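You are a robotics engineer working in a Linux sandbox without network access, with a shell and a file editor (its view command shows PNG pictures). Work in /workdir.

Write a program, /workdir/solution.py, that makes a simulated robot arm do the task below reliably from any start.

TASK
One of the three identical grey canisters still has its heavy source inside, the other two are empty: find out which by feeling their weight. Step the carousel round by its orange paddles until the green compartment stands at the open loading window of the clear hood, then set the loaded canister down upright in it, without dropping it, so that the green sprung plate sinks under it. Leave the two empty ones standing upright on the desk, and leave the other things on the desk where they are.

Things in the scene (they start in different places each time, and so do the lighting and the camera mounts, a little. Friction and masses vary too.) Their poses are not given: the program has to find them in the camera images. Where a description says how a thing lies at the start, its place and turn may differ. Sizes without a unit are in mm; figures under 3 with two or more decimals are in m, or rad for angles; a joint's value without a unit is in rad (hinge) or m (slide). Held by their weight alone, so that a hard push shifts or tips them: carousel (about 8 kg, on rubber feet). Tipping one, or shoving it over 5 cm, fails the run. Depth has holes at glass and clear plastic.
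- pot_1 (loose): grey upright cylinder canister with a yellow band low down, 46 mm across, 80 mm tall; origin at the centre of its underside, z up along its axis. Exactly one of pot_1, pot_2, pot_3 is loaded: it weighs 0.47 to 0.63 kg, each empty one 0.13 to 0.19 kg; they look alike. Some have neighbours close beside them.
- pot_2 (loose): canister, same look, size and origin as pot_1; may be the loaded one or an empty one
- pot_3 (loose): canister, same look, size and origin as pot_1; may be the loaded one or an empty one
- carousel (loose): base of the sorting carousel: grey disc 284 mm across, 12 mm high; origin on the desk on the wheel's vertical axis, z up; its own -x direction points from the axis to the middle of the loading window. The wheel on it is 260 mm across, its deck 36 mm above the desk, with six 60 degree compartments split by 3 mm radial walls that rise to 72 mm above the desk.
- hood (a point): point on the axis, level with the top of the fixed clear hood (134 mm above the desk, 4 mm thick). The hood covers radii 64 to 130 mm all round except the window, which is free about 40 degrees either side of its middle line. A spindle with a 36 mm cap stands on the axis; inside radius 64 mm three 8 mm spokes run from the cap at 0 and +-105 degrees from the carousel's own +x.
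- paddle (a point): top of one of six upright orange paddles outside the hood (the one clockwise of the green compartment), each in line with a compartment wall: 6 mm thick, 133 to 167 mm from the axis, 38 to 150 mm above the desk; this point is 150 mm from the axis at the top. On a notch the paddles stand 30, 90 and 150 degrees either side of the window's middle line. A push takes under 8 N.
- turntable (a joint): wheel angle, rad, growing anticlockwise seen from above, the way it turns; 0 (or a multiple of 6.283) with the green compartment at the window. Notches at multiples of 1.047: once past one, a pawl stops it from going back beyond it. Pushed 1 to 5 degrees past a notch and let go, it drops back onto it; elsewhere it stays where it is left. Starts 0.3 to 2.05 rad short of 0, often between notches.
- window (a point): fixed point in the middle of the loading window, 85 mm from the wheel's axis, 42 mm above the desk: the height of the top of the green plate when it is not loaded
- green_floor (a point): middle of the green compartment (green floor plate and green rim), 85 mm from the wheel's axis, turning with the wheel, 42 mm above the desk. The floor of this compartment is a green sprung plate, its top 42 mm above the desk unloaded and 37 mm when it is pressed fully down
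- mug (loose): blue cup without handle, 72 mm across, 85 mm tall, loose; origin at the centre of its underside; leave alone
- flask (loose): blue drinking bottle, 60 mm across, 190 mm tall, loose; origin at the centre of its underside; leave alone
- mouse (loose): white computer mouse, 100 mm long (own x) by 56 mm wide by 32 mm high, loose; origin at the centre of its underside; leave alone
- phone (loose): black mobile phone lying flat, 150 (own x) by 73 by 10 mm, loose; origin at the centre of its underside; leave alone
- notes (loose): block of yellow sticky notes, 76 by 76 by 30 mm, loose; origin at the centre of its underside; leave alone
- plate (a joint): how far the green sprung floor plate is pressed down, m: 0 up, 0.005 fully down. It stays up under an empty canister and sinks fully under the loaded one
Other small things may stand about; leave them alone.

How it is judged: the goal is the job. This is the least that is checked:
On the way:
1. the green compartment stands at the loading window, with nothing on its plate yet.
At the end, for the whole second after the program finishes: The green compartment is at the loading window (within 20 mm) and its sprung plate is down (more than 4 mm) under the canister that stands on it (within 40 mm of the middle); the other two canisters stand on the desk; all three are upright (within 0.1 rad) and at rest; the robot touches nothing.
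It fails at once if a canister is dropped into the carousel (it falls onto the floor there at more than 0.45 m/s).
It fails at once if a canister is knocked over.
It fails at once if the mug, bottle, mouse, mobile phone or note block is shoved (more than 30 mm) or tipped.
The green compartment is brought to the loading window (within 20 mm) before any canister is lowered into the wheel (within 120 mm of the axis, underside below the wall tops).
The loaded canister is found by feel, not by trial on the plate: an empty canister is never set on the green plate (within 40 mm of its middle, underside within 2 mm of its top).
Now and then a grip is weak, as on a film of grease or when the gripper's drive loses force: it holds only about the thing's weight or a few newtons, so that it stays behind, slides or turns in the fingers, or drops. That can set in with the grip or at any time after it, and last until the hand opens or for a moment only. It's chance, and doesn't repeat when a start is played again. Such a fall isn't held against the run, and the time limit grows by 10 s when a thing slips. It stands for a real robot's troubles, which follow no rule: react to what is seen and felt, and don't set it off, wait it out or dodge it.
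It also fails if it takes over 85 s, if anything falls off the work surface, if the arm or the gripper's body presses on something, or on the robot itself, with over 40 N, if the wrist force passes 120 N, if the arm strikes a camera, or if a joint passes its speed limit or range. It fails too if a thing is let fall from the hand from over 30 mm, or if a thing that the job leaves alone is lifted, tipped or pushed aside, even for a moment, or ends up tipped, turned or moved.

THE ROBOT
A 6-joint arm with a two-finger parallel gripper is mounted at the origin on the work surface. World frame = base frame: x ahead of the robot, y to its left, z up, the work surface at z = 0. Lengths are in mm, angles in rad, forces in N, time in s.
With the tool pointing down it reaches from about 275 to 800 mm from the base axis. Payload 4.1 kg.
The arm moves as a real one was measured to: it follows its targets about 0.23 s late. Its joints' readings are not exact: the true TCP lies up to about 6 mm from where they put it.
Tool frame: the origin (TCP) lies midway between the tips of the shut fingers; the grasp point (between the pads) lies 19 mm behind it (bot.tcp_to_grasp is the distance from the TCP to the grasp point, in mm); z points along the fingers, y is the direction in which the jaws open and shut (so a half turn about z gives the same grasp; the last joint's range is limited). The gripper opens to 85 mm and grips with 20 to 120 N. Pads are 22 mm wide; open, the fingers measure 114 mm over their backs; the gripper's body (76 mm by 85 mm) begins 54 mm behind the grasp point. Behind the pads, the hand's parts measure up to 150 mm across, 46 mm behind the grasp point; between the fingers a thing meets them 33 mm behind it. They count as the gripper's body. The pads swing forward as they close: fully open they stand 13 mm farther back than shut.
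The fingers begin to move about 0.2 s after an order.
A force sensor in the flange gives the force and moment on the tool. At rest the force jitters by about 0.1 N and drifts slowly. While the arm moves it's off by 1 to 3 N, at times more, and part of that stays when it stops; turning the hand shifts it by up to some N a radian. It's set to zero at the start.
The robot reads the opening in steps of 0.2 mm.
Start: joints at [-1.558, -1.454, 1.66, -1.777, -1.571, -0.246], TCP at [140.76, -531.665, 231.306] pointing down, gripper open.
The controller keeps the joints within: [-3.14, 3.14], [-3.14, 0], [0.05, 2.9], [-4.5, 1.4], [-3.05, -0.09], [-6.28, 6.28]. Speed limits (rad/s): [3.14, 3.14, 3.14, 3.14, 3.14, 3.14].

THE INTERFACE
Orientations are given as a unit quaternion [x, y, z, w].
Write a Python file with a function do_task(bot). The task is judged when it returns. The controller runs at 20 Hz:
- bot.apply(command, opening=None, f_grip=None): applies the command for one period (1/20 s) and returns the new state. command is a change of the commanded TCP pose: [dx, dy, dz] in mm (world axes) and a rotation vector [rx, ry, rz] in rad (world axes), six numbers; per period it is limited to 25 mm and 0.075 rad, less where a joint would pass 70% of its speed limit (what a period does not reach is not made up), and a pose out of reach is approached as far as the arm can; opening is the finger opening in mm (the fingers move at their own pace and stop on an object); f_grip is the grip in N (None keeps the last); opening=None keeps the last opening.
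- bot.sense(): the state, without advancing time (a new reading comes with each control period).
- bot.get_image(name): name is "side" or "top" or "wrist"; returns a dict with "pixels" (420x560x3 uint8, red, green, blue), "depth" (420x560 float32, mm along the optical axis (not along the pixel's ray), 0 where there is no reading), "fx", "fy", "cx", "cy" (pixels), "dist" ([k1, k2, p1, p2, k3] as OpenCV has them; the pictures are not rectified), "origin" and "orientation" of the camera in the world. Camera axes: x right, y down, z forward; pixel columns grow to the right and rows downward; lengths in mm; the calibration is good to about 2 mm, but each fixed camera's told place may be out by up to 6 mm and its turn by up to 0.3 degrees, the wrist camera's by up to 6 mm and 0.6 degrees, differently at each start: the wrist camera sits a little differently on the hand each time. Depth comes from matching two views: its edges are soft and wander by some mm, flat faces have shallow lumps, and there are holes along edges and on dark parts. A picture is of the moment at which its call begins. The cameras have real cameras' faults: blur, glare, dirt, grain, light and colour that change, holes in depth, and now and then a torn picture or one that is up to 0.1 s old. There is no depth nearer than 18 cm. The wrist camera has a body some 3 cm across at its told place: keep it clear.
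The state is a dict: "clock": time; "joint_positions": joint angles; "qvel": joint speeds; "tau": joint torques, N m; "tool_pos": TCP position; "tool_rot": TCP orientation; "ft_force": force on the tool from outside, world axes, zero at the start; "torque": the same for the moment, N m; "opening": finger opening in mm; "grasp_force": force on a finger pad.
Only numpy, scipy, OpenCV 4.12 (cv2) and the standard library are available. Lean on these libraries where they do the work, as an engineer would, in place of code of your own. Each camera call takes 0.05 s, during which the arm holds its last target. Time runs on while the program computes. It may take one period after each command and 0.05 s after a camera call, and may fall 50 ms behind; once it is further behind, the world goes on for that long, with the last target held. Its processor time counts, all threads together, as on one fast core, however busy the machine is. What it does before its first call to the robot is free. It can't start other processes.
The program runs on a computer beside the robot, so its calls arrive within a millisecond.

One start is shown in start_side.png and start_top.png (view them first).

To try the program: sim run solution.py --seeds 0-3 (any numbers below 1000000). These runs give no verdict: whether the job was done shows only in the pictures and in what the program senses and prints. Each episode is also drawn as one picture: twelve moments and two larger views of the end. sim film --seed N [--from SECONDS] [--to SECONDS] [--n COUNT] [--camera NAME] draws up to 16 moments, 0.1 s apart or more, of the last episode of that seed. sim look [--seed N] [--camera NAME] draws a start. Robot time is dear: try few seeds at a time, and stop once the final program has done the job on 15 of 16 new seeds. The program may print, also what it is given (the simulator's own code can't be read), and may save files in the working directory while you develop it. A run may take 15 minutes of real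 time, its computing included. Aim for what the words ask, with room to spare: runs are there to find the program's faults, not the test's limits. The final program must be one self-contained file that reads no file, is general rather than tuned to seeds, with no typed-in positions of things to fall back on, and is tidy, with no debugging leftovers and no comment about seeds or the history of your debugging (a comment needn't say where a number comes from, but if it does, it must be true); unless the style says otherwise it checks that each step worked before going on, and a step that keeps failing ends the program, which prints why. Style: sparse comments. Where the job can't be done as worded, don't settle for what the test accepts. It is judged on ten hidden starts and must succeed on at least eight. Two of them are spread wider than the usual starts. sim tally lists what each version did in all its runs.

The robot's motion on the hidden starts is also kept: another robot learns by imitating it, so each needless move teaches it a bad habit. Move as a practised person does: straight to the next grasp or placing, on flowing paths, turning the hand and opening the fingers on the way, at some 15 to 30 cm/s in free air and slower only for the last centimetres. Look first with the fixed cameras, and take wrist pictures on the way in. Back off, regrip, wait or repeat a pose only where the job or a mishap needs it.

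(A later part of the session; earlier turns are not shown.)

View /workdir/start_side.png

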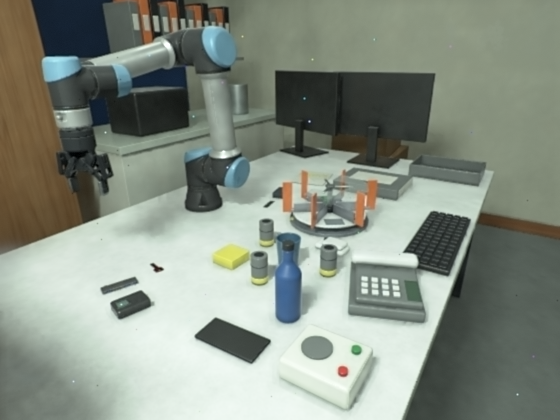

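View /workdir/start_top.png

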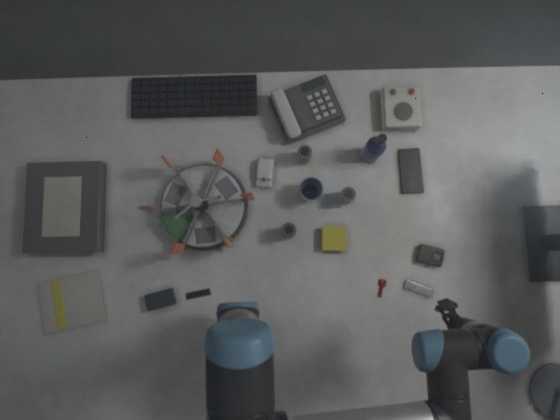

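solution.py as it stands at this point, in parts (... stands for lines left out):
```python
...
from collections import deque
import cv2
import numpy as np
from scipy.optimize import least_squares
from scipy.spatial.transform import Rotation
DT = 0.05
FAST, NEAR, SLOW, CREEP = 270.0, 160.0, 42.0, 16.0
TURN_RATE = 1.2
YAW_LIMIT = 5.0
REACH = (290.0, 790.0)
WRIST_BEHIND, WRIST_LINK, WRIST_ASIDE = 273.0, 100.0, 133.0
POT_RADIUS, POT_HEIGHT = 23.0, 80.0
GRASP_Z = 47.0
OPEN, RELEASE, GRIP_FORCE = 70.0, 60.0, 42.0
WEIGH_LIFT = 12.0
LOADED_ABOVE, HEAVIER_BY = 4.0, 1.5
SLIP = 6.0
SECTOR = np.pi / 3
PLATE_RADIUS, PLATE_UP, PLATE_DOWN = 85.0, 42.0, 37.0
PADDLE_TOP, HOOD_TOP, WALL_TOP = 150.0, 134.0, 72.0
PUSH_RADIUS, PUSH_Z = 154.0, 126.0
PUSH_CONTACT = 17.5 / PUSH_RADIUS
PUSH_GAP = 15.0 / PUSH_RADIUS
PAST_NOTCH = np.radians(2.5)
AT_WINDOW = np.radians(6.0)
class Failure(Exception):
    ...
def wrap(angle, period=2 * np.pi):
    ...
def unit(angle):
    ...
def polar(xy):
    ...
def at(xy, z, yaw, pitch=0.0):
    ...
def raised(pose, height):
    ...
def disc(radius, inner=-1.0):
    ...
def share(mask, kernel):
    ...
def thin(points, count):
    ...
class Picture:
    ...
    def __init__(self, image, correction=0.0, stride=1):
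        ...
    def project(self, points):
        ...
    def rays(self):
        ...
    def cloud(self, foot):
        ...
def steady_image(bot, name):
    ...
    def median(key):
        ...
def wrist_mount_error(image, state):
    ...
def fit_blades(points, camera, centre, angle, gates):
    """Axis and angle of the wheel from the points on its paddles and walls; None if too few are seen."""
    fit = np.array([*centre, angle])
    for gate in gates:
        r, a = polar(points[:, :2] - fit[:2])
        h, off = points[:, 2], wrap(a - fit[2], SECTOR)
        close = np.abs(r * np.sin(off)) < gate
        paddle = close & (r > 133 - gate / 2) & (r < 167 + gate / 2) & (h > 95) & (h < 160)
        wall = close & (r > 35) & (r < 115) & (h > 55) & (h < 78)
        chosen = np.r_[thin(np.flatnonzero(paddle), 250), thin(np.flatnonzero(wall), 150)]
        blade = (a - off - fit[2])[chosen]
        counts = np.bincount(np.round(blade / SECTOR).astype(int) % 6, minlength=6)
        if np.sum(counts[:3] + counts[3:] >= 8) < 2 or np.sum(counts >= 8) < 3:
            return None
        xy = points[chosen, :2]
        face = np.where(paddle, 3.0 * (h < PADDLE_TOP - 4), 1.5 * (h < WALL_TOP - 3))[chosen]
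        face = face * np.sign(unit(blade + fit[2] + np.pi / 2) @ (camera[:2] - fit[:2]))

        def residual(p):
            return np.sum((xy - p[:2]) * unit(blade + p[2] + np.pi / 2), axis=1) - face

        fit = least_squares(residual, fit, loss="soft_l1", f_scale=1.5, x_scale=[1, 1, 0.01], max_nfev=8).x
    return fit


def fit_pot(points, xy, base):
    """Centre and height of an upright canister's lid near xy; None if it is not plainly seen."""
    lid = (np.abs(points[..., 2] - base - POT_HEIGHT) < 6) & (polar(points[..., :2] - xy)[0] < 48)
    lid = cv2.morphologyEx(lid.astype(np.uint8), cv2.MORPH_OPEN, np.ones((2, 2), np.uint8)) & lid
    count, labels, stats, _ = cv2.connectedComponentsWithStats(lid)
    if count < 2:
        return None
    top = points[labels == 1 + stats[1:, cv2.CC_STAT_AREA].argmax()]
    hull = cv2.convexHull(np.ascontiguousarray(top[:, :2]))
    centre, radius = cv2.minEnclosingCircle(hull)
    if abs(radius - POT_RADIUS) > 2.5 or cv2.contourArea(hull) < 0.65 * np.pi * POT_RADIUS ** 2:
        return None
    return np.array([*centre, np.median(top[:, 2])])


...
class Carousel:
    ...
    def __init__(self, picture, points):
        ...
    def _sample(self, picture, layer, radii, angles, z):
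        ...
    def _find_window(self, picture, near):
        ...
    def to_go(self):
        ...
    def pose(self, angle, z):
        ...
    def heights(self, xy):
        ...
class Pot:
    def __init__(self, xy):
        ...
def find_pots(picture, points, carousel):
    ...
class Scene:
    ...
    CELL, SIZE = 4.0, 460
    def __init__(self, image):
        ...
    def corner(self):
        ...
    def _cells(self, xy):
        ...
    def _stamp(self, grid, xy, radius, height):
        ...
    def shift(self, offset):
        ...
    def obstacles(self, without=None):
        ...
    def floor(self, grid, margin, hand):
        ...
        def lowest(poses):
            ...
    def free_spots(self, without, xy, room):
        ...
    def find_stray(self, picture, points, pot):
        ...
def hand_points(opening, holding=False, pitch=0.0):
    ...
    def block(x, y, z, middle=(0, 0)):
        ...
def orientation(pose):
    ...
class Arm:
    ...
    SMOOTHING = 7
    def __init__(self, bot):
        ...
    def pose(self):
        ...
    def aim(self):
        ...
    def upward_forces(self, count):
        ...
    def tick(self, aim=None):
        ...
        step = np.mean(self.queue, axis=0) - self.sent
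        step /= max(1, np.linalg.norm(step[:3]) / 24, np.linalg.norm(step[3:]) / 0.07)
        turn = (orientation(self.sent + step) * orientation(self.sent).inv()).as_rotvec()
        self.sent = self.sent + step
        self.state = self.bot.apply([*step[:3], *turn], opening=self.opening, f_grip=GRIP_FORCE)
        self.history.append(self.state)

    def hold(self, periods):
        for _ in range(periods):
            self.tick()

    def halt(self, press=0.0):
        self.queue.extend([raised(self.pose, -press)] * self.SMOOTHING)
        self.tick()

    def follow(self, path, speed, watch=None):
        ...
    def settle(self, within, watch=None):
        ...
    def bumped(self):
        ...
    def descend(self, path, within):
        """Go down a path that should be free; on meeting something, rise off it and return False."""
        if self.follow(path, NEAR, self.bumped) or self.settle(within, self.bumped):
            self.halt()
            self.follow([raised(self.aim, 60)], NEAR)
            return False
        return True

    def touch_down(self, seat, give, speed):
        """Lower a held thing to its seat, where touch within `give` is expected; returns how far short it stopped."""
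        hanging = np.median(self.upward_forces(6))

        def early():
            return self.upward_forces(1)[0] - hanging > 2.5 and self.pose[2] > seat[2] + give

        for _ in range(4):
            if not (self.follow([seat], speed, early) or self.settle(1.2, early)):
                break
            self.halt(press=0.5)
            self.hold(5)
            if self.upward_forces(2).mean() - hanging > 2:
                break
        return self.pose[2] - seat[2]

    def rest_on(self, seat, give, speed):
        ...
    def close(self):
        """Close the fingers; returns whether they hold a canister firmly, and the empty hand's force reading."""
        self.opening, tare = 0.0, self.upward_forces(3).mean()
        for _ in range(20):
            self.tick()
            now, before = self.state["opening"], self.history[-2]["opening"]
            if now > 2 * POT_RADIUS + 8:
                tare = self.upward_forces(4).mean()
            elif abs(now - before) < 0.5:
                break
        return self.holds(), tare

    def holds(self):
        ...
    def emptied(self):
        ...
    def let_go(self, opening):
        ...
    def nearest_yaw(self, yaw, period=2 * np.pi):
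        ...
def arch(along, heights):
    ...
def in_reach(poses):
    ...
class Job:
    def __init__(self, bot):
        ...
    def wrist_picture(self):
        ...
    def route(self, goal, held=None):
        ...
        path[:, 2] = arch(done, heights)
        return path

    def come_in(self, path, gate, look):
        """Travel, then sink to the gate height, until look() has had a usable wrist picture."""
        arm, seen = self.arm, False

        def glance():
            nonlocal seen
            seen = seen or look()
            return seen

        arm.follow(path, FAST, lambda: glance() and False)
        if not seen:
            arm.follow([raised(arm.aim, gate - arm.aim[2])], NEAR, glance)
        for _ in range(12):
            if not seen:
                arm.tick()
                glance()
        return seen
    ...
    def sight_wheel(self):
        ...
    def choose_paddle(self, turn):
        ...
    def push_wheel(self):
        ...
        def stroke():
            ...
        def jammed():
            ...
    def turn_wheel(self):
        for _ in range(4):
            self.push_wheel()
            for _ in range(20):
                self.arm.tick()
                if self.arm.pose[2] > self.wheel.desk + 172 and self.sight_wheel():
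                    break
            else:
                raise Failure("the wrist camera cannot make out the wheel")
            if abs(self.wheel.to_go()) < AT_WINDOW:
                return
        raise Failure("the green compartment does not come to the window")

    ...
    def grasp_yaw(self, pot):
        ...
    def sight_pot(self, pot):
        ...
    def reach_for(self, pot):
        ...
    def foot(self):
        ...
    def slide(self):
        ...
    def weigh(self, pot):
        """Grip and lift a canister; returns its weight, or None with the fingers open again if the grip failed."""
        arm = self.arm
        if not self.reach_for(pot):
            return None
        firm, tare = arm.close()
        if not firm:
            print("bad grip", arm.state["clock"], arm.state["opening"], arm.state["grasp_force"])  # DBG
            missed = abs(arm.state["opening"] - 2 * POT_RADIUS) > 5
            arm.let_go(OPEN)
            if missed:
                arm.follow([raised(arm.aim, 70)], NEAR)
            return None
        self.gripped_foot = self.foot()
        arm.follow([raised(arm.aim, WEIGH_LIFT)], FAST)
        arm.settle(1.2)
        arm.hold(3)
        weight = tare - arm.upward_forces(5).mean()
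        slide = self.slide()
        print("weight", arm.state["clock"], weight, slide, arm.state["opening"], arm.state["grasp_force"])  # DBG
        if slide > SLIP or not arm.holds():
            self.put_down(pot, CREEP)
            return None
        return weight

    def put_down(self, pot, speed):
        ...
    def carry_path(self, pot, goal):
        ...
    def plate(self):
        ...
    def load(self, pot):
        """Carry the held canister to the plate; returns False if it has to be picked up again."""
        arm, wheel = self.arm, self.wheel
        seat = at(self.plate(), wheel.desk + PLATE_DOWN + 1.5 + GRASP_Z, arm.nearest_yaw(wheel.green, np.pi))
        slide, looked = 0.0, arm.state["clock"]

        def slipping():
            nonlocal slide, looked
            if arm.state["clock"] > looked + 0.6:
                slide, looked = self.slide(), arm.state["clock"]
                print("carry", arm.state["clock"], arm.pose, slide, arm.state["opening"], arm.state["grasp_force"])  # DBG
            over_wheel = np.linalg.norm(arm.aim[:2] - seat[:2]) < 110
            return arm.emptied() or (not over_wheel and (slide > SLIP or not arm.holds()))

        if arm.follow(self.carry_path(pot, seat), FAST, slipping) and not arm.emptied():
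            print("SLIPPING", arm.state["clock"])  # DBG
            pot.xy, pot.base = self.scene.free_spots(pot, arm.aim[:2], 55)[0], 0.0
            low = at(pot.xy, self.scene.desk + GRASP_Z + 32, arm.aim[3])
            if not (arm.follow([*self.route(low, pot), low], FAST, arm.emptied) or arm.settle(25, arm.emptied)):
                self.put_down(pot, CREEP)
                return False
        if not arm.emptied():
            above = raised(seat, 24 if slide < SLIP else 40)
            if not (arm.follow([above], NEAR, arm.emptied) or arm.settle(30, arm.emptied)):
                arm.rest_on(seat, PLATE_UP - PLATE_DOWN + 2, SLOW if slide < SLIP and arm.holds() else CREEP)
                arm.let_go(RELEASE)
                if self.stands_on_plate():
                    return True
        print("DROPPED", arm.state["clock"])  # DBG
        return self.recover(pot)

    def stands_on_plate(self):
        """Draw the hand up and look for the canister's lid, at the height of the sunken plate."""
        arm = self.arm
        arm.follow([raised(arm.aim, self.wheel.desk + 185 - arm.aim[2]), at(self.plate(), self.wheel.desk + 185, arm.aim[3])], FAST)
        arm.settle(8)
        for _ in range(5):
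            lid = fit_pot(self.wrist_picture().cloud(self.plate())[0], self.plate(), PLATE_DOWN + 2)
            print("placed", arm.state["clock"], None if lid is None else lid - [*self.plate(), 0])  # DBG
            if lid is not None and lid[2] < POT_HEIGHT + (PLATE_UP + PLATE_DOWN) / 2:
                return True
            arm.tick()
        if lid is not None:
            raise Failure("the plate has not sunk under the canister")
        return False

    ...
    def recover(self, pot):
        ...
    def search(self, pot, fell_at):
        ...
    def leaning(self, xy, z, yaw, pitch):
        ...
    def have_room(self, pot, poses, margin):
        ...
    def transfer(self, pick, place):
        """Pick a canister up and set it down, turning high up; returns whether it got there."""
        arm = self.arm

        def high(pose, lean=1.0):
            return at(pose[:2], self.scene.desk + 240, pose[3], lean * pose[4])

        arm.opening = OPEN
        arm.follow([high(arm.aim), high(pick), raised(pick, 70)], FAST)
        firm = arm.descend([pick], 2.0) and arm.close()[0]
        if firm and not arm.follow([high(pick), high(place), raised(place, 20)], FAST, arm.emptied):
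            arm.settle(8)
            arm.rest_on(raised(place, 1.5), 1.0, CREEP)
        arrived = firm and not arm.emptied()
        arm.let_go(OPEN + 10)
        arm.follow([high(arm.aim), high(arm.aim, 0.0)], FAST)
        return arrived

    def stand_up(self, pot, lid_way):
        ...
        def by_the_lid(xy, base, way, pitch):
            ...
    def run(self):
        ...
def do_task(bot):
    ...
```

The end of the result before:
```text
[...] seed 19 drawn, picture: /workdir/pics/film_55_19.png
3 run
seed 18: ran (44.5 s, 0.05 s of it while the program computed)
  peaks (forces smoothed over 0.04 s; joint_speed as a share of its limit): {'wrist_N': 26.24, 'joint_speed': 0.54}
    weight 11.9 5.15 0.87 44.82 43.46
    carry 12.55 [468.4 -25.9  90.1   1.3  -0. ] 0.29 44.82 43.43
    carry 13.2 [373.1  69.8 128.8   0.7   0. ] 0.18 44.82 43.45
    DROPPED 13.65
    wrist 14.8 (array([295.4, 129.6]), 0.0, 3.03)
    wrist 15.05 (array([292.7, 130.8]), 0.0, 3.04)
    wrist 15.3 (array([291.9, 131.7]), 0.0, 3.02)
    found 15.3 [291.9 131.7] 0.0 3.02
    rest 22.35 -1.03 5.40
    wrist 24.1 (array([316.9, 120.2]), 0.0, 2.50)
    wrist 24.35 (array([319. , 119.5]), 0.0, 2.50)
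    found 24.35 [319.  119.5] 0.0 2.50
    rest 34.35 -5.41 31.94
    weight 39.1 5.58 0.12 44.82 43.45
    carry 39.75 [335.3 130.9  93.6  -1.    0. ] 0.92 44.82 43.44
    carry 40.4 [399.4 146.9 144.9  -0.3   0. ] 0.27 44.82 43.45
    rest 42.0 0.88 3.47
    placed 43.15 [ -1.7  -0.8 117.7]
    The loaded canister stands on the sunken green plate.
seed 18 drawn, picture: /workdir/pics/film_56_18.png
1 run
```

```bash
cd /workdir; cp solution.py debug_version.py; python3 - <<'E'
s=open('solution.py').read()
s=''.join(l for l in s.splitlines(True) if '# DBG' not in l)
def rep(a,b):
    global s
    assert a in s,a
    s=s.replace(a,b)
rep('''    def touch_down(''','''    def carry(self, path, speed, within):
        """Follow a path with a canister in hand; if it falls out, stop and return False."""
        if self.emptied() or self.follow(path, speed, self.emptied) or self.settle(within, self.emptied):
            self.halt()
            return False
        return True

    def touch_down(''')
a=s.index("        if arm.follow(self.carry_path(");b=s.index("    def stands_on_plate")
s=s[:a]+'''        if arm.follow(self.carry_path(pot, seat), FAST, slipping) and not arm.emptied():
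            print("The canister is slipping: setting it down to grip it afresh.")
            pot.xy, pot.base = self.scene.free_spots(pot, arm.aim[:2], 55)[0], 0.0
            low = at(pot.xy, self.scene.desk + GRASP_Z + 32, arm.aim[3])
            if arm.carry([*self.route(low, pot), low], FAST, 15):
                self.put_down(pot, CREEP)
                return False
        elif arm.carry([raised(seat, 24 if slide < SLIP else 40)], NEAR, 30):
            arm.rest_on(seat, PLATE_UP - PLATE_DOWN + 2, SLOW if slide < SLIP and arm.holds() else CREEP)
            arm.let_go(RELEASE)
            if self.stands_on_plate():
                return True
        print("The canister has fallen: looking for it.")
        return self.recover(pot)

'''+s[b:]
rep('''        firm = arm.descend([pick], 2.0) and arm.close()[0]
        if firm and not arm.follow([high(pick), high(place), raised(place, 20)], FAST, arm.emptied):
            arm.settle(8)
            arm.rest_on(raised(place, 1.5), 1.0, CREEP)
        arrived = firm and not arm.emptied()
''','''        arrived = (arm.descend([pick], 2.0) and arm.close()[0]
                   and arm.carry([high(pick), high(place), raised(place, 20)], FAST, 8))
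        if arrived:
            arm.rest_on(raised(place, 1.5), 1.0, CREEP)
''')
rep('''        slide = self.slide()
        if slide > SLIP or not arm.holds():
''','''        if self.slide() > SLIP or not arm.holds():
            print("The grip has slipped: gripping afresh.")
''')
rep('''            return None
        return weight
''','''            return None
        print(f"The canister at ({pot.xy[0]:.0f}, {pot.xy[1]:.0f}) weighs {weight:.1f} N.")
        return weight
''')
rep('''        if not firm:
''','''        if not firm:
            print("The grip is not firm: gripping afresh.")
''')
rep('''            if abs(self.wheel.to_go()) < AT_WINDOW:
                return
''','''            if abs(self.wheel.to_go()) < AT_WINDOW:
                print(f"The green compartment is at the window, {np.degrees(self.wheel.to_go()):.1f} degrees off.")
                return
''')
rep('''        def glance():
            nonlocal seen
            seen = seen or look()
            return seen

        arm.follow(path, FAST, lambda: glance() and False)
        if not seen:
            arm.follow([raised(arm.aim, gate - arm.aim[2])], NEAR, glance)
        for _ in range(12):
            if not seen:
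                arm.tick()
                glance()
        return seen
''','''        def glance():
            nonlocal seen
            seen = seen or look()

        arm.follow(path, FAST, glance)
        return (seen or arm.follow([raised(arm.aim, gate - arm.aim[2])], NEAR, look)
                or arm.hold(12, look))
''')
rep('''    def hold(self, periods):
        for _ in range(periods):
            self.tick()
''','''    def hold(self, periods, watch=None):
        """Keep the aim for a while; returns True if watch() cut that short."""
        for _ in range(periods):
            self.tick()
            if watch and watch():
                return True
        return False
''')
rep('''            for _ in range(20):
                self.arm.tick()
                if self.arm.pose[2] > self.wheel.desk + 172 and self.sight_wheel():
                    break
            else:
''','''            if not self.arm.hold(20, lambda: self.arm.pose[2] > self.wheel.desk + 172 and self.sight_wheel()):
''')
rep('''        arm.follow([raised(arm.aim, self.wheel.desk + 185 - arm.aim[2]), at(self.plate(), self.wheel.desk + 185, arm.aim[3])], FAST)
''','''        arm.follow([at(xy, self.wheel.desk + 185, arm.aim[3]) for xy in (arm.aim[:2], self.plate())], FAST)
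''')
open('solution.py','w').write(s)
E
awk 'length>120{print FILENAME":"NR": "length}' solution.py; sed -n '1,45p;255,330p' solution.py; sed -n '/^class Job/,$p' solution.py
```

```text
solution.py:273: 131
solution.py:789: 125
solution.py:863: 122
solution.py:941: 125
"""Turn the carousel's green compartment to the window, find the loaded canister by weight and load it.

Lengths are in mm. A pose is [x, y, z, yaw, pitch] of the TCP. At zero pitch the fingers point down;
the wrist camera stands off towards yaw, the jaws open across it, and pitch leans the hand towards it.
"""
from collections import deque

import cv2
import numpy as np
from scipy.optimize import least_squares
from scipy.spatial.transform import Rotation

DT = 0.05
FAST, NEAR, SLOW, CREEP = 270.0, 160.0, 42.0, 16.0
TURN_RATE = 1.2
YAW_LIMIT = 5.0
REACH = (290.0, 790.0)
WRIST_BEHIND, WRIST_LINK, WRIST_ASIDE = 273.0, 100.0, 133.0

POT_RADIUS, POT_HEIGHT = 23.0, 80.0
GRASP_Z = 47.0
OPEN, RELEASE, GRIP_FORCE = 70.0, 60.0, 42.0
WEIGH_LIFT = 12.0
LOADED_ABOVE, HEAVIER_BY = 4.0, 1.5
SLIP = 6.0

SECTOR = np.pi / 3
PLATE_RADIUS, PLATE_UP, PLATE_DOWN = 85.0, 42.0, 37.0
PADDLE_TOP, HOOD_TOP, WALL_TOP = 150.0, 134.0, 72.0
PUSH_RADIUS, PUSH_Z = 154.0, 126.0
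PUSH_CONTACT = 17.5 / PUSH_RADIUS
PUSH_GAP = 15.0 / PUSH_RADIUS
PAST_NOTCH = np.radians(2.5)
AT_WINDOW = np.radians(6.0)


class Failure(Exception):
    pass


def wrap(angle, period=2 * np.pi):
    return (angle + period / 2) % period - period / 2


def unit(angle):
        hood = (r < 134) & ((np.abs(wrap(a - self.window)) > np.radians(40)) | (r < 22))
        paddle = (r > 130) & (r < 170) & (np.abs(r * wrap(a - self.green - SECTOR / 2, SECTOR)) < 8)
        return np.select([paddle, hood, r < 130, r < 145], [PADDLE_TOP, HOOD_TOP + 6, WALL_TOP, 15.0])


class Pot:
    def __init__(self, xy):
        self.xy, self.base = xy, 0.0
        self.weight, self.loaded = None, False


def find_pots(picture, points, carousel):
    h = points[..., 2]
    scale = picture.matrix[0, 0] / (picture.origin[2] - POT_HEIGHT)
    reach = polar(points)[0]
    lid = ((np.abs(h - POT_HEIGHT) < 11) & (reach > 230) & (reach < 850)
           & (polar(points[..., :2] - carousel.centre)[0] > 150))
    middle = disc(19 * scale)
    score = share(lid, middle) / np.maximum(share(np.isfinite(h), middle), 0.5) - 1.5 * share(h > 62, disc(40 * scale, 29 * scale))
    pots = []
    while len(pots) < 3:
        row, col = np.unravel_index(score.argmax(), score.shape)
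        if score[row, col] < 0.5:
            break
        region = cv2.circle(np.zeros(h.shape, np.uint8), (int(col), int(row)), int(30 * scale), 1, -1) > 0
        pots.append(Pot(points[region & lid][:, :2].mean(axis=0).astype(float)))
        cv2.circle(score, (int(col), int(row)), int(40 * scale), 0, -1)
    return pots


class Scene:
    """What the top camera shows: the carousel, the canisters and a height map of all else."""
    CELL, SIZE = 4.0, 460

    def __init__(self, image):
        picture = Picture(image)
        points, desk = picture.cloud(picture.origin[:2])
        if desk is None:
            raise Failure("the desk is not in sight")
        picture.origin = picture.origin - [0, 0, desk]
        self.carousel = Carousel(picture, points)
        self.pots = find_pots(picture, points, self.carousel)
        if len(self.pots) < 3:
            raise Failure(f"only {len(self.pots)} canisters are in sight")
        self.desk = 0.0
        self.offset = np.zeros(2)
        self.on_desk = np.zeros((self.SIZE, self.SIZE), np.uint8)
        self.on_desk[self._cells(points[np.abs(points[..., 2]) < 15][:, :2])] = 1
        self.on_desk = cv2.fillConvexPoly(self.on_desk, cv2.convexHull(cv2.findNonZero(
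            cv2.morphologyEx(self.on_desk, cv2.MORPH_OPEN, disc(1)))), 1) > 0

        smooth = cv2.medianBlur(np.nan_to_num(points[..., 2]), 3)
        things = points[(smooth > 8) & (points[..., 2] > 8) & (points[..., 2] < 215) & (polar(points)[0] > 235)]
        things = things[polar(things[:, :2] - self.carousel.centre)[0] > 178]
        for pot in self.pots:
            things = things[polar(things[:, :2] - pot.xy)[0] > np.where(things[:, 2] < 68, 46, 31)]
        self.clutter = np.zeros((self.SIZE, self.SIZE), np.float32)
        np.maximum.at(self.clutter, self._cells(things[:, :2]), things[:, 2])
        green = cv2.medianBlur(picture.pixels[..., 1], 3)
        flat = (green < 0.55 * np.median(green[np.abs(smooth) < 4])) & (np.abs(points[..., 2]) < 20)
        np.maximum.at(self.clutter, self._cells(points[flat][:, :2]), 8.0)
        # The bottle's neck hides part of its body, so it is filled in as a full cylinder.
        count, labels = cv2.connectedComponents((self.clutter > 178).astype(np.uint8))
        for label in range(1, count):
            cells = np.argwhere(labels == label)
            if 8 < len(cells) < 150:
                self._stamp(self.clutter, self.corner + self.CELL * cells.mean(axis=0), 30, 192)

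    @property
    def corner(self):
        return self.offset - self.CELL * self.SIZE / 2

    def _cells(self, xy):
        cells = np.clip(np.round((xy - self.corner) / self.CELL).astype(int), 0, self.SIZE - 1)
        return cells[..., 0], cells[..., 1]

class Job:
    def __init__(self, bot):
        self.bot = bot
        self.scene = Scene(steady_image(bot, "top"))
        self.wheel = self.scene.carousel
        image = steady_image(bot, "wrist")
        self.arm = Arm(bot)
        self.home = self.arm.aim
        self.mount = wrist_mount_error(image, self.arm.state)
        picture = Picture(image, self.mount, 2)
        self.scene.desk = self.wheel.desk = picture.cloud(self.home[:2])[1] or 0.0
        tool = orientation(self.home).as_matrix()
        self.camera_in_tool = tool.T @ picture.rot, tool.T @ (picture.origin - self.home[:3])
        self.gripped_foot = None

    def wrist_picture(self):
        return Picture(self.bot.get_image("wrist"), self.mount, 2)

    def route(self, goal, held=None):
        """A straight way to a pose, arching over whatever stands in between."""
        done = np.linspace(0, 1, 33)
        path = self.arm.aim + done[:, None] * (goal - self.arm.aim)
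        r, a = polar(path)
        path[:, :2] = np.maximum(r, min(REACH[0], r[0], r[-1]))[:, None] * unit(a)
        hand = hand_points(46, True) if held else hand_points(85)
        heights = self.scene.floor(self.scene.obstacles(held), 16 if held else 28, hand)(path) + 32
        heights[[0, -1]] = np.maximum(heights[[0, -1]], path[[0, -1], 2])
        path[:, 2] = arch(done, heights)
        return path

    def come_in(self, path, gate, look):
        """Travel, then sink to the gate height, until look() has had a usable wrist picture."""
        arm, seen = self.arm, False

        def glance():
            nonlocal seen
            seen = seen or look()

        arm.follow(path, FAST, glance)
        return (seen or arm.follow([raised(arm.aim, gate - arm.aim[2])], NEAR, look)
                or arm.hold(12, look))

    # The wheel

    def sight_wheel(self):
        picture, wheel = self.wrist_picture(), self.wheel
        points, desk = picture.cloud(self.arm.pose[:2])
        fit = fit_blades(points[points[..., 2] > 55], picture.origin, wheel.centre, wheel.green + SECTOR / 2, (24, 8))
        if fit is None or np.linalg.norm(fit[:2] - wheel.centre) > 25:
            return False
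        self.scene.shift(fit[:2] - wheel.centre)
        wheel.centre, wheel.green, wheel.desk = fit[:2], fit[2] - SECTOR / 2, desk
        return True

    def choose_paddle(self, turn):
        """The paddle, as its angle from the green compartment, that makes for the shortest trip."""
        wheel, arm, way = self.wheel, self.arm, np.sign(turn)
        floor = self.scene.floor(self.scene.clutter, 20, hand_points(0))
        costs = {}
        for paddle in SECTOR * (np.arange(6) + 0.5):
            middle = wheel.green + paddle + turn / 2 + np.pi
            paddle += arm.nearest_yaw(middle) - middle
            first = wheel.green + paddle - way * PUSH_CONTACT
            arc = np.array([wheel.pose(a, PUSH_Z) for a in np.linspace(first - way * PUSH_GAP, first + turn, 15)])
            if in_reach(arc) and np.all(floor(arc) < arc[:, 2] - 15):
                trip = arc[0] - arm.aim
                costs[paddle] = (max(np.linalg.norm(trip[:2]) / FAST, abs(trip[3]) / TURN_RATE)
                                 + min(np.linalg.norm(arc[-1, :2] - pot.xy) for pot in self.scene.pots) / FAST)
        if not costs:
            raise Failure("no paddle can be reached")
        return min(costs, key=costs.get)

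    def push_wheel(self):
        """One stroke to just past the notch: onwards, or backwards if the wheel has gone too far."""
        wheel, arm = self.wheel, self.arm

        def stroke():
            return min(wheel.to_go() + PAST_NOTCH, 2.3)

        way, paddle = np.sign(stroke()), self.choose_paddle(stroke())
        hover = wheel.pose(wheel.green + paddle - way * (PUSH_CONTACT + PUSH_GAP), 220)
        arm.opening = 0.0
        if not self.come_in(self.route(hover), wheel.desk + 195,
                            lambda: np.linalg.norm((arm.pose - hover)[:2]) < 50 and self.sight_wheel()):
            raise Failure("the wrist camera cannot make out the wheel")

        first = wheel.green + paddle - way * PUSH_CONTACT
        turned = np.linspace(-way * PUSH_GAP, stroke(), 80)
        if not arm.descend([wheel.pose(first + turned[0], z) for z in (180, PUSH_Z)], 30):
            return
        # Gently onto the paddle and over each notch, where the pawl would otherwise kick the wheel.
        from_notch = wrap(turned - wheel.to_go(), SECTOR)
        gently = (way * turned < 0.02) | ((from_notch > -0.11) & (from_notch < 0.18))

        def jammed():
            return np.linalg.norm(arm.state["ft_force"] - arm.history[-10]["ft_force"]) > 35

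        if arm.follow([wheel.pose(first + a, PUSH_Z) for a in turned], np.where(gently, SLOW, NEAR), jammed):
            arm.halt()
        arm.settle(2.0)
        last = arm.aim[3] - np.pi
        wheel.green += last - first
        arm.follow([wheel.pose(last - way * 0.08, z) for z in (PUSH_Z + 12, 208)], [NEAR, FAST])

    def turn_wheel(self):
        for _ in range(4):
            self.push_wheel()
            if not self.arm.hold(20, lambda: self.arm.pose[2] > self.wheel.desk + 172 and self.sight_wheel()):
                raise Failure("the wrist camera cannot make out the wheel")
            if abs(self.wheel.to_go()) < AT_WINDOW:
                print(f"The green compartment is at the window, {np.degrees(self.wheel.to_go()):.1f} degrees off.")
                return
        raise Failure("the green compartment does not come to the window")

    # Gripping and weighing

    def grasp_yaw(self, pot):
        """The yaw with room round the canister that takes the least turning."""
        yaws = self.arm.nearest_yaw(np.radians(np.arange(0, 360, 7.5)))
        poses = np.array([at(pot.xy, 0, yaw) for yaw in yaws])
        grid, hand = self.scene.obstacles(pot), hand_points(OPEN)
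        room = sum(4.0 * (self.scene.floor(grid, margin, hand)(poses) < self.scene.desk + pot.base + GRASP_Z - 8)
                   for margin in range(0, 28, 4))
        effort = np.abs(yaws - self.arm.aim[3]) + 0.4 * np.abs(wrap(yaws - self.wheel.window, np.pi))
        best = np.argmax(room - 2.5 * effort)
        if room[best] == 0:
            raise Failure("there is no room to grip a canister")
        return yaws[best]

    def sight_pot(self, pot):
        pose = self.arm.pose
        offset = pot.xy - pose[:2]
        if np.linalg.norm(offset) > 70 or offset @ unit(pose[3]) < -14 or pose[2] < self.scene.desk + pot.base + 120:
            return False
        points, desk = self.wrist_picture().cloud(pot.xy)
        lid = fit_pot(points, pot.xy, pot.base)
        if lid is None:
            return False
        self.scene.shift(lid[:2] - pot.xy)
        self.scene.desk = desk
        return True

    def reach_for(self, pot):
        """Bring the open fingers round a canister; the top camera's place for it serves if the wrist sees no lid."""
        arm, scene, yaw = self.arm, self.scene, self.arm.aim[3]
        heights = [GRASP_Z]
        if np.linalg.norm(pot.xy - arm.aim[:2]) > 3 or arm.aim[2] > scene.desk + pot.base + POT_HEIGHT:
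            yaw, heights = self.grasp_yaw(pot), [115, GRASP_Z]
            path = self.route(at(pot.xy, scene.desk + pot.base + 155, yaw))
            arm.opening = OPEN
            self.come_in(path, scene.desk + pot.base + 130, lambda: self.sight_pot(pot))
        return arm.descend([at(pot.xy, scene.desk + pot.base + z, yaw) for z in heights], 3.0)

    def foot(self):
        """Median, in tool axes, of the held canister's lowest part: the only part far enough off to give depth."""
        picture = self.wrist_picture()
        picture.rot, origin = self.camera_in_tool
        depth = picture.depth[::2, ::2]
        points = (picture.rays() * depth[..., None] + origin)[(depth > 0) & (depth < 240)]
        over_desk = self.arm.pose[2] - self.scene.desk
        points = points[(polar(points)[0] < 32) & (points[:, 2] < min(GRASP_Z + 16, over_desk - 4))]
        return np.median(points, axis=0) if len(points) > 25 else None

    def slide(self):
        """How far the canister has moved in the fingers; the median moves by half of a downward slide."""
        foot = self.foot()
        if foot is None or self.gripped_foot is None:
            return 0.0
        return max(2 * (foot[2] - self.gripped_foot[2]) - 1, abs(foot[0] - self.gripped_foot[0]))

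    def weigh(self, pot):
        """Grip and lift a canister; returns its weight, or None with the fingers open again if the grip failed."""
        arm = self.arm
        if not self.reach_for(pot):
            return None
        firm, tare = arm.close()
        if not firm:
            print("The grip is not firm: gripping afresh.")
            missed = abs(arm.state["opening"] - 2 * POT_RADIUS) > 5
            arm.let_go(OPEN)
            if missed:
                arm.follow([raised(arm.aim, 70)], NEAR)
            return None
        self.gripped_foot = self.foot()
        arm.follow([raised(arm.aim, WEIGH_LIFT)], FAST)
        arm.settle(1.2)
        arm.hold(3)
        weight = tare - arm.upward_forces(5).mean()
        if self.slide() > SLIP or not arm.holds():
            print("The grip has slipped: gripping afresh.")
            self.put_down(pot, CREEP)
            return None
        print(f"The canister at ({pot.xy[0]:.0f}, {pot.xy[1]:.0f}) weighs {weight:.1f} N.")
        return weight

    def put_down(self, pot, speed):
        """Stand the held canister on its spot; returns whether it still sat in the fingers as gripped."""
        arm = self.arm
        short = arm.touch_down(at(pot.xy, self.scene.desk + pot.base + GRASP_Z, arm.aim[3]), 2.5, speed)
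        arm.let_go(OPEN)
        return short < 4

    # Loading

    def carry_path(self, pot, goal):
        """The cheapest of a fan of curves that come in by the window, low and over free desk."""
        start, t = self.arm.aim, np.linspace(0, 1, 41)[:, None]
        leads = start[:2] + np.vstack([[0, 0], 160 * unit(np.arange(8) * np.pi / 4)])
        tails = [goal[:2] + depth * unit(self.wheel.window + skew) for depth in (150, 280, 400) for skew in (-0.25, 0, 0.25)]
        curves = np.array([(1 - t) ** 3 * start[:2] + 3 * t * (1 - t) * ((1 - t) * lead + t * tail) + t ** 3 * goal[:2]
                           for lead in leads for tail in tails])
        along = np.cumsum(np.linalg.norm(np.diff(curves, axis=1, prepend=curves[:, :1]), axis=2), axis=1)
        paths = np.zeros((*along.shape, 5))
        paths[..., :2] = curves
        paths[..., 3] = start[3] + np.minimum(1, 1.25 * along / along[:, -1:]) * (goal[3] - start[3])
        paths[..., 2] = self.scene.floor(self.scene.obstacles(pot), 16, hand_points(46, True))(paths) + 28
        for path, s in zip(paths, along):
            path[:, 2] = arch(s, path[:, 2])
        cost = along[:, -1] + paths[..., 2].max(axis=1) + 3 * paths[..., 2].mean(axis=1) + 1e4 * ~in_reach(paths)
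        return paths[np.argmin(cost)]

    def plate(self):
        return self.wheel.centre + (PLATE_RADIUS + 2) * unit(self.wheel.green)

    def load(self, pot):
        """Carry the held canister to the plate; returns False if it has to be picked up again."""
        arm, wheel = self.arm, self.wheel
        seat = at(self.plate(), wheel.desk + PLATE_DOWN + 1.5 + GRASP_Z, arm.nearest_yaw(wheel.green, np.pi))
        slide, looked = 0.0, arm.state["clock"]

        def slipping():
            nonlocal slide, looked
            if arm.state["clock"] > looked + 0.6:
                slide, looked = self.slide(), arm.state["clock"]
            over_wheel = np.linalg.norm(arm.aim[:2] - seat[:2]) < 110
            return arm.emptied() or (not over_wheel and (slide > SLIP or not arm.holds()))

        if arm.follow(self.carry_path(pot, seat), FAST, slipping) and not arm.emptied():
            print("The canister is slipping: setting it down to grip it afresh.")
            pot.xy, pot.base = self.scene.free_spots(pot, arm.aim[:2], 55)[0], 0.0
            low = at(pot.xy, self.scene.desk + GRASP_Z + 32, arm.aim[3])
            if arm.carry([*self.route(low, pot), low], FAST, 15):
                self.put_down(pot, CREEP)
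                return False
        elif arm.carry([raised(seat, 24 if slide < SLIP else 40)], NEAR, 30):
            arm.rest_on(seat, PLATE_UP - PLATE_DOWN + 2, SLOW if slide < SLIP and arm.holds() else CREEP)
            arm.let_go(RELEASE)
            if self.stands_on_plate():
                return True
        print("The canister has fallen: looking for it.")
        return self.recover(pot)

    def stands_on_plate(self):
        """Draw the hand up and look for the canister's lid, at the height of the sunken plate."""
        arm = self.arm
        arm.follow([at(xy, self.wheel.desk + 185, arm.aim[3]) for xy in (arm.aim[:2], self.plate())], FAST)
        arm.settle(8)
        for _ in range(5):
            lid = fit_pot(self.wrist_picture().cloud(self.plate())[0], self.plate(), PLATE_DOWN + 2)
            if lid is not None and lid[2] < POT_HEIGHT + (PLATE_UP + PLATE_DOWN) / 2:
                return True
            arm.tick()
        if lid is not None:
            raise Failure("the plate has not sunk under the canister")
        return False

    # After a fall

    def recover(self, pot):
        """Find the fallen canister and stand it up if it lies; returns True if it has landed in its place."""
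        arm = self.arm
        fell_at, arm.opening = arm.history[-4]["tool_pos"][:2], RELEASE
        if np.linalg.norm(fell_at - self.plate()) < 50 and self.stands_on_plate():
            return True
        for _ in range(4):
            pot.xy, pot.base, lid_way = self.search(pot, fell_at)
            if lid_way is None or self.stand_up(pot, lid_way):
                return False
            fell_at = arm.aim[:2]
        raise Failure("the fallen canister cannot be stood up")

    def search(self, pot, fell_at):
        """Look from above with the wrist camera, else swing aside for the top one, until the canister is seen at rest."""
        arm, scene = self.arm, self.scene
        r, a = polar(fell_at - 30 * unit(arm.aim[3]))
        above = at(np.clip(r, *REACH) * unit(a), scene.desk + 260, arm.aim[3])
        for goal, camera, tries in ((above, "wrist", 5), (at(self.home[:2], above[2], above[3]), "top", 10)):
            arm.follow([raised(arm.aim, max(0, scene.desk + 170 - arm.aim[2]))], FAST)
            arm.follow(self.route(goal), FAST)
            arm.settle(15)
            before = None
            for _ in range(tries):
                picture = self.wrist_picture() if camera == "wrist" else Picture(steady_image(self.bot, "top"))
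                points = picture.cloud(arm.pose[:2])[0]
                if camera == "top":
                    points[..., :2] += scene.offset
                found = scene.find_stray(picture, points, pot)
                if found and before and np.linalg.norm(found[0] - before[0]) < 3:
                    return found
                before = found
                arm.hold(4)
        raise Failure("the fallen canister is not to be seen at rest on the desk")

    def leaning(self, xy, z, yaw, pitch):
        """The pose that has its grasp point at xy, z above the desk."""
        ahead = self.bot.tcp_to_grasp * np.array([*(-np.sin(pitch) * unit(yaw)), -np.cos(pitch)])
        return at(xy + ahead[:2], self.scene.desk + z + ahead[2], yaw, pitch)

    def have_room(self, pot, poses, margin):
        """Which of these poses, all of one pitch, are in reach with the hand and the wrist clear."""
        scene, grid, poses = self.scene, self.scene.obstacles(pot), np.reshape(poses, (-1, 5))
        if not len(poses):
            return np.zeros(0, bool)
        pitch = poses[0, 4]
        hand_clear = scene.floor(grid, margin, hand_points(OPEN, pitch=pitch))(poses) < poses[:, 2] + 1
        back = np.c_[np.sin(pitch) * unit(poses[:, 3]), np.full(len(poses), np.cos(pitch))]
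        outer = poses[:, :3] + WRIST_BEHIND * back
        r, a = polar(outer)
        side = np.c_[unit(a - np.arcsin(np.minimum(1, WRIST_ASIDE / r)) + np.pi / 2), np.zeros(len(poses))]
        link = np.cross(back, side)
        inner = outer + WRIST_LINK * link / np.linalg.norm(link, axis=1, keepdims=True)
        joints = np.stack([outer, inner, inner - WRIST_ASIDE * side], axis=1)
        under = scene.floor(grid, 70, np.zeros((1, 3)))(np.dstack([joints, np.zeros(joints.shape[:2])]))
        return (hand_clear & np.all(under < joints[..., 2] - 65, axis=1)
                & (r > REACH[0] - 15) & (r < REACH[1]) & (np.abs(poses[:, 3]) < YAW_LIMIT))

    def transfer(self, pick, place):
        """Pick a canister up and set it down, turning high up; returns whether it got there."""
        arm = self.arm

        def high(pose, lean=1.0):
            return at(pose[:2], self.scene.desk + 240, pose[3], lean * pose[4])

        arm.opening = OPEN
        arm.follow([high(arm.aim), high(pick), raised(pick, 70)], FAST)
        arrived = (arm.descend([pick], 2.0) and arm.close()[0]
                   and arm.carry([high(pick), high(place), raised(place, 20)], FAST, 8))
        if arrived:
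            arm.rest_on(raised(place, 1.5), 1.0, CREEP)
        arm.let_go(OPEN + 10)
        arm.follow([high(arm.aim), high(arm.aim, 0.0)], FAST)
        return arrived

    def stand_up(self, pot, lid_way):
        """Grip a lying canister near its lid, leaning back, and lean forward a quarter turn; True if it stands.

        If it lies the wrong way for that, it is only laid down afresh at a better place and heading.
        """
        arm, from_lid, grip_z = self.arm, 22.0, POT_RADIUS + 4
        spots = thin(self.scene.free_spots(pot, pot.xy, 60)[:600], 50)
        options = [(xy, turn) for xy in spots for turn in np.arange(-6, 7) * np.pi / 6]
        trips = np.array([np.linalg.norm(xy - pot.xy) + 100 * abs(turn) for xy, turn in options])

        def by_the_lid(xy, base, way, pitch):
            grip = xy + (POT_HEIGHT / 2 - from_lid) * unit(way)
            return self.leaning(grip, base + grip_z, arm.nearest_yaw(way + np.pi), pitch)

        for pitch in np.radians([-35, -45, -55]):
            pick = by_the_lid(pot.xy, pot.base, lid_way, pitch)
            if self.have_room(pot, pick, 6)[0]:
                places = [self.leaning(xy, POT_HEIGHT - from_lid, pick[3] + turn, pitch + np.pi / 2) for xy, turn in options]
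                free = self.have_room(pot, places, 18)
                if free.any():
                    best = np.argmin(np.where(free, trips, np.inf))
                    pot.xy, pot.base = options[best][0] - 4 * unit(places[best][3]), 0.0
                    return self.transfer(pick, places[best])

        better = self.have_room(pot, [by_the_lid(xy, 0, lid_way + turn, np.radians(-35)) for xy, turn in options], 26)
        for yaw in sorted(arm.nearest_yaw(lid_way + np.array([0, np.pi])), key=lambda y: abs(y - arm.aim[3])):
            pick = self.leaning(pot.xy, pot.base + grip_z, yaw, 0.0)
            places = [self.leaning(xy, grip_z, yaw + turn, 0.0) for xy, turn in options]
            free = better & self.have_room(pot, places, 12)
            if self.have_room(pot, pick, 4)[0] and free.any():
                self.transfer(pick, places[np.argmin(np.where(free, trips, np.inf))])
                return False
        raise Failure("there is no room to pick up the fallen canister")

    def run(self):
        if abs(self.wheel.to_go()) > AT_WINDOW:
            self.turn_wheel()
        pots, mishaps = self.scene.pots, 0
        while mishaps < 6:
            unknown = [pot for pot in pots if pot.weight is None]
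            pot = (next((pot for pot in pots if pot.loaded), None)
                   or min(unknown, key=lambda p: np.linalg.norm(p.xy - self.arm.aim[:2]), default=None)
                   or max(pots, key=lambda p: p.weight))
            weight = self.weigh(pot)
            if weight is not None:
                others = [other.weight for other in pots if other is not pot]
                if weight > LOADED_ABOVE or (None not in others and weight > max(others) + HEAVIER_BY):
                    pot.loaded = True
                    if self.load(pot):
                        return
                elif self.put_down(pot, SLOW):
                    pot.weight, pot.loaded = weight, False
                    if pot in unknown:
                        continue
            mishaps += 1
        raise Failure("no canister could be found loaded and kept hold of")


def do_task(bot):
    try:
        Job(bot).run()
        print("The loaded canister stands on the sunken green plate.")
    except Failure as reason:
        print(f"Stopped: {reason}.")
```

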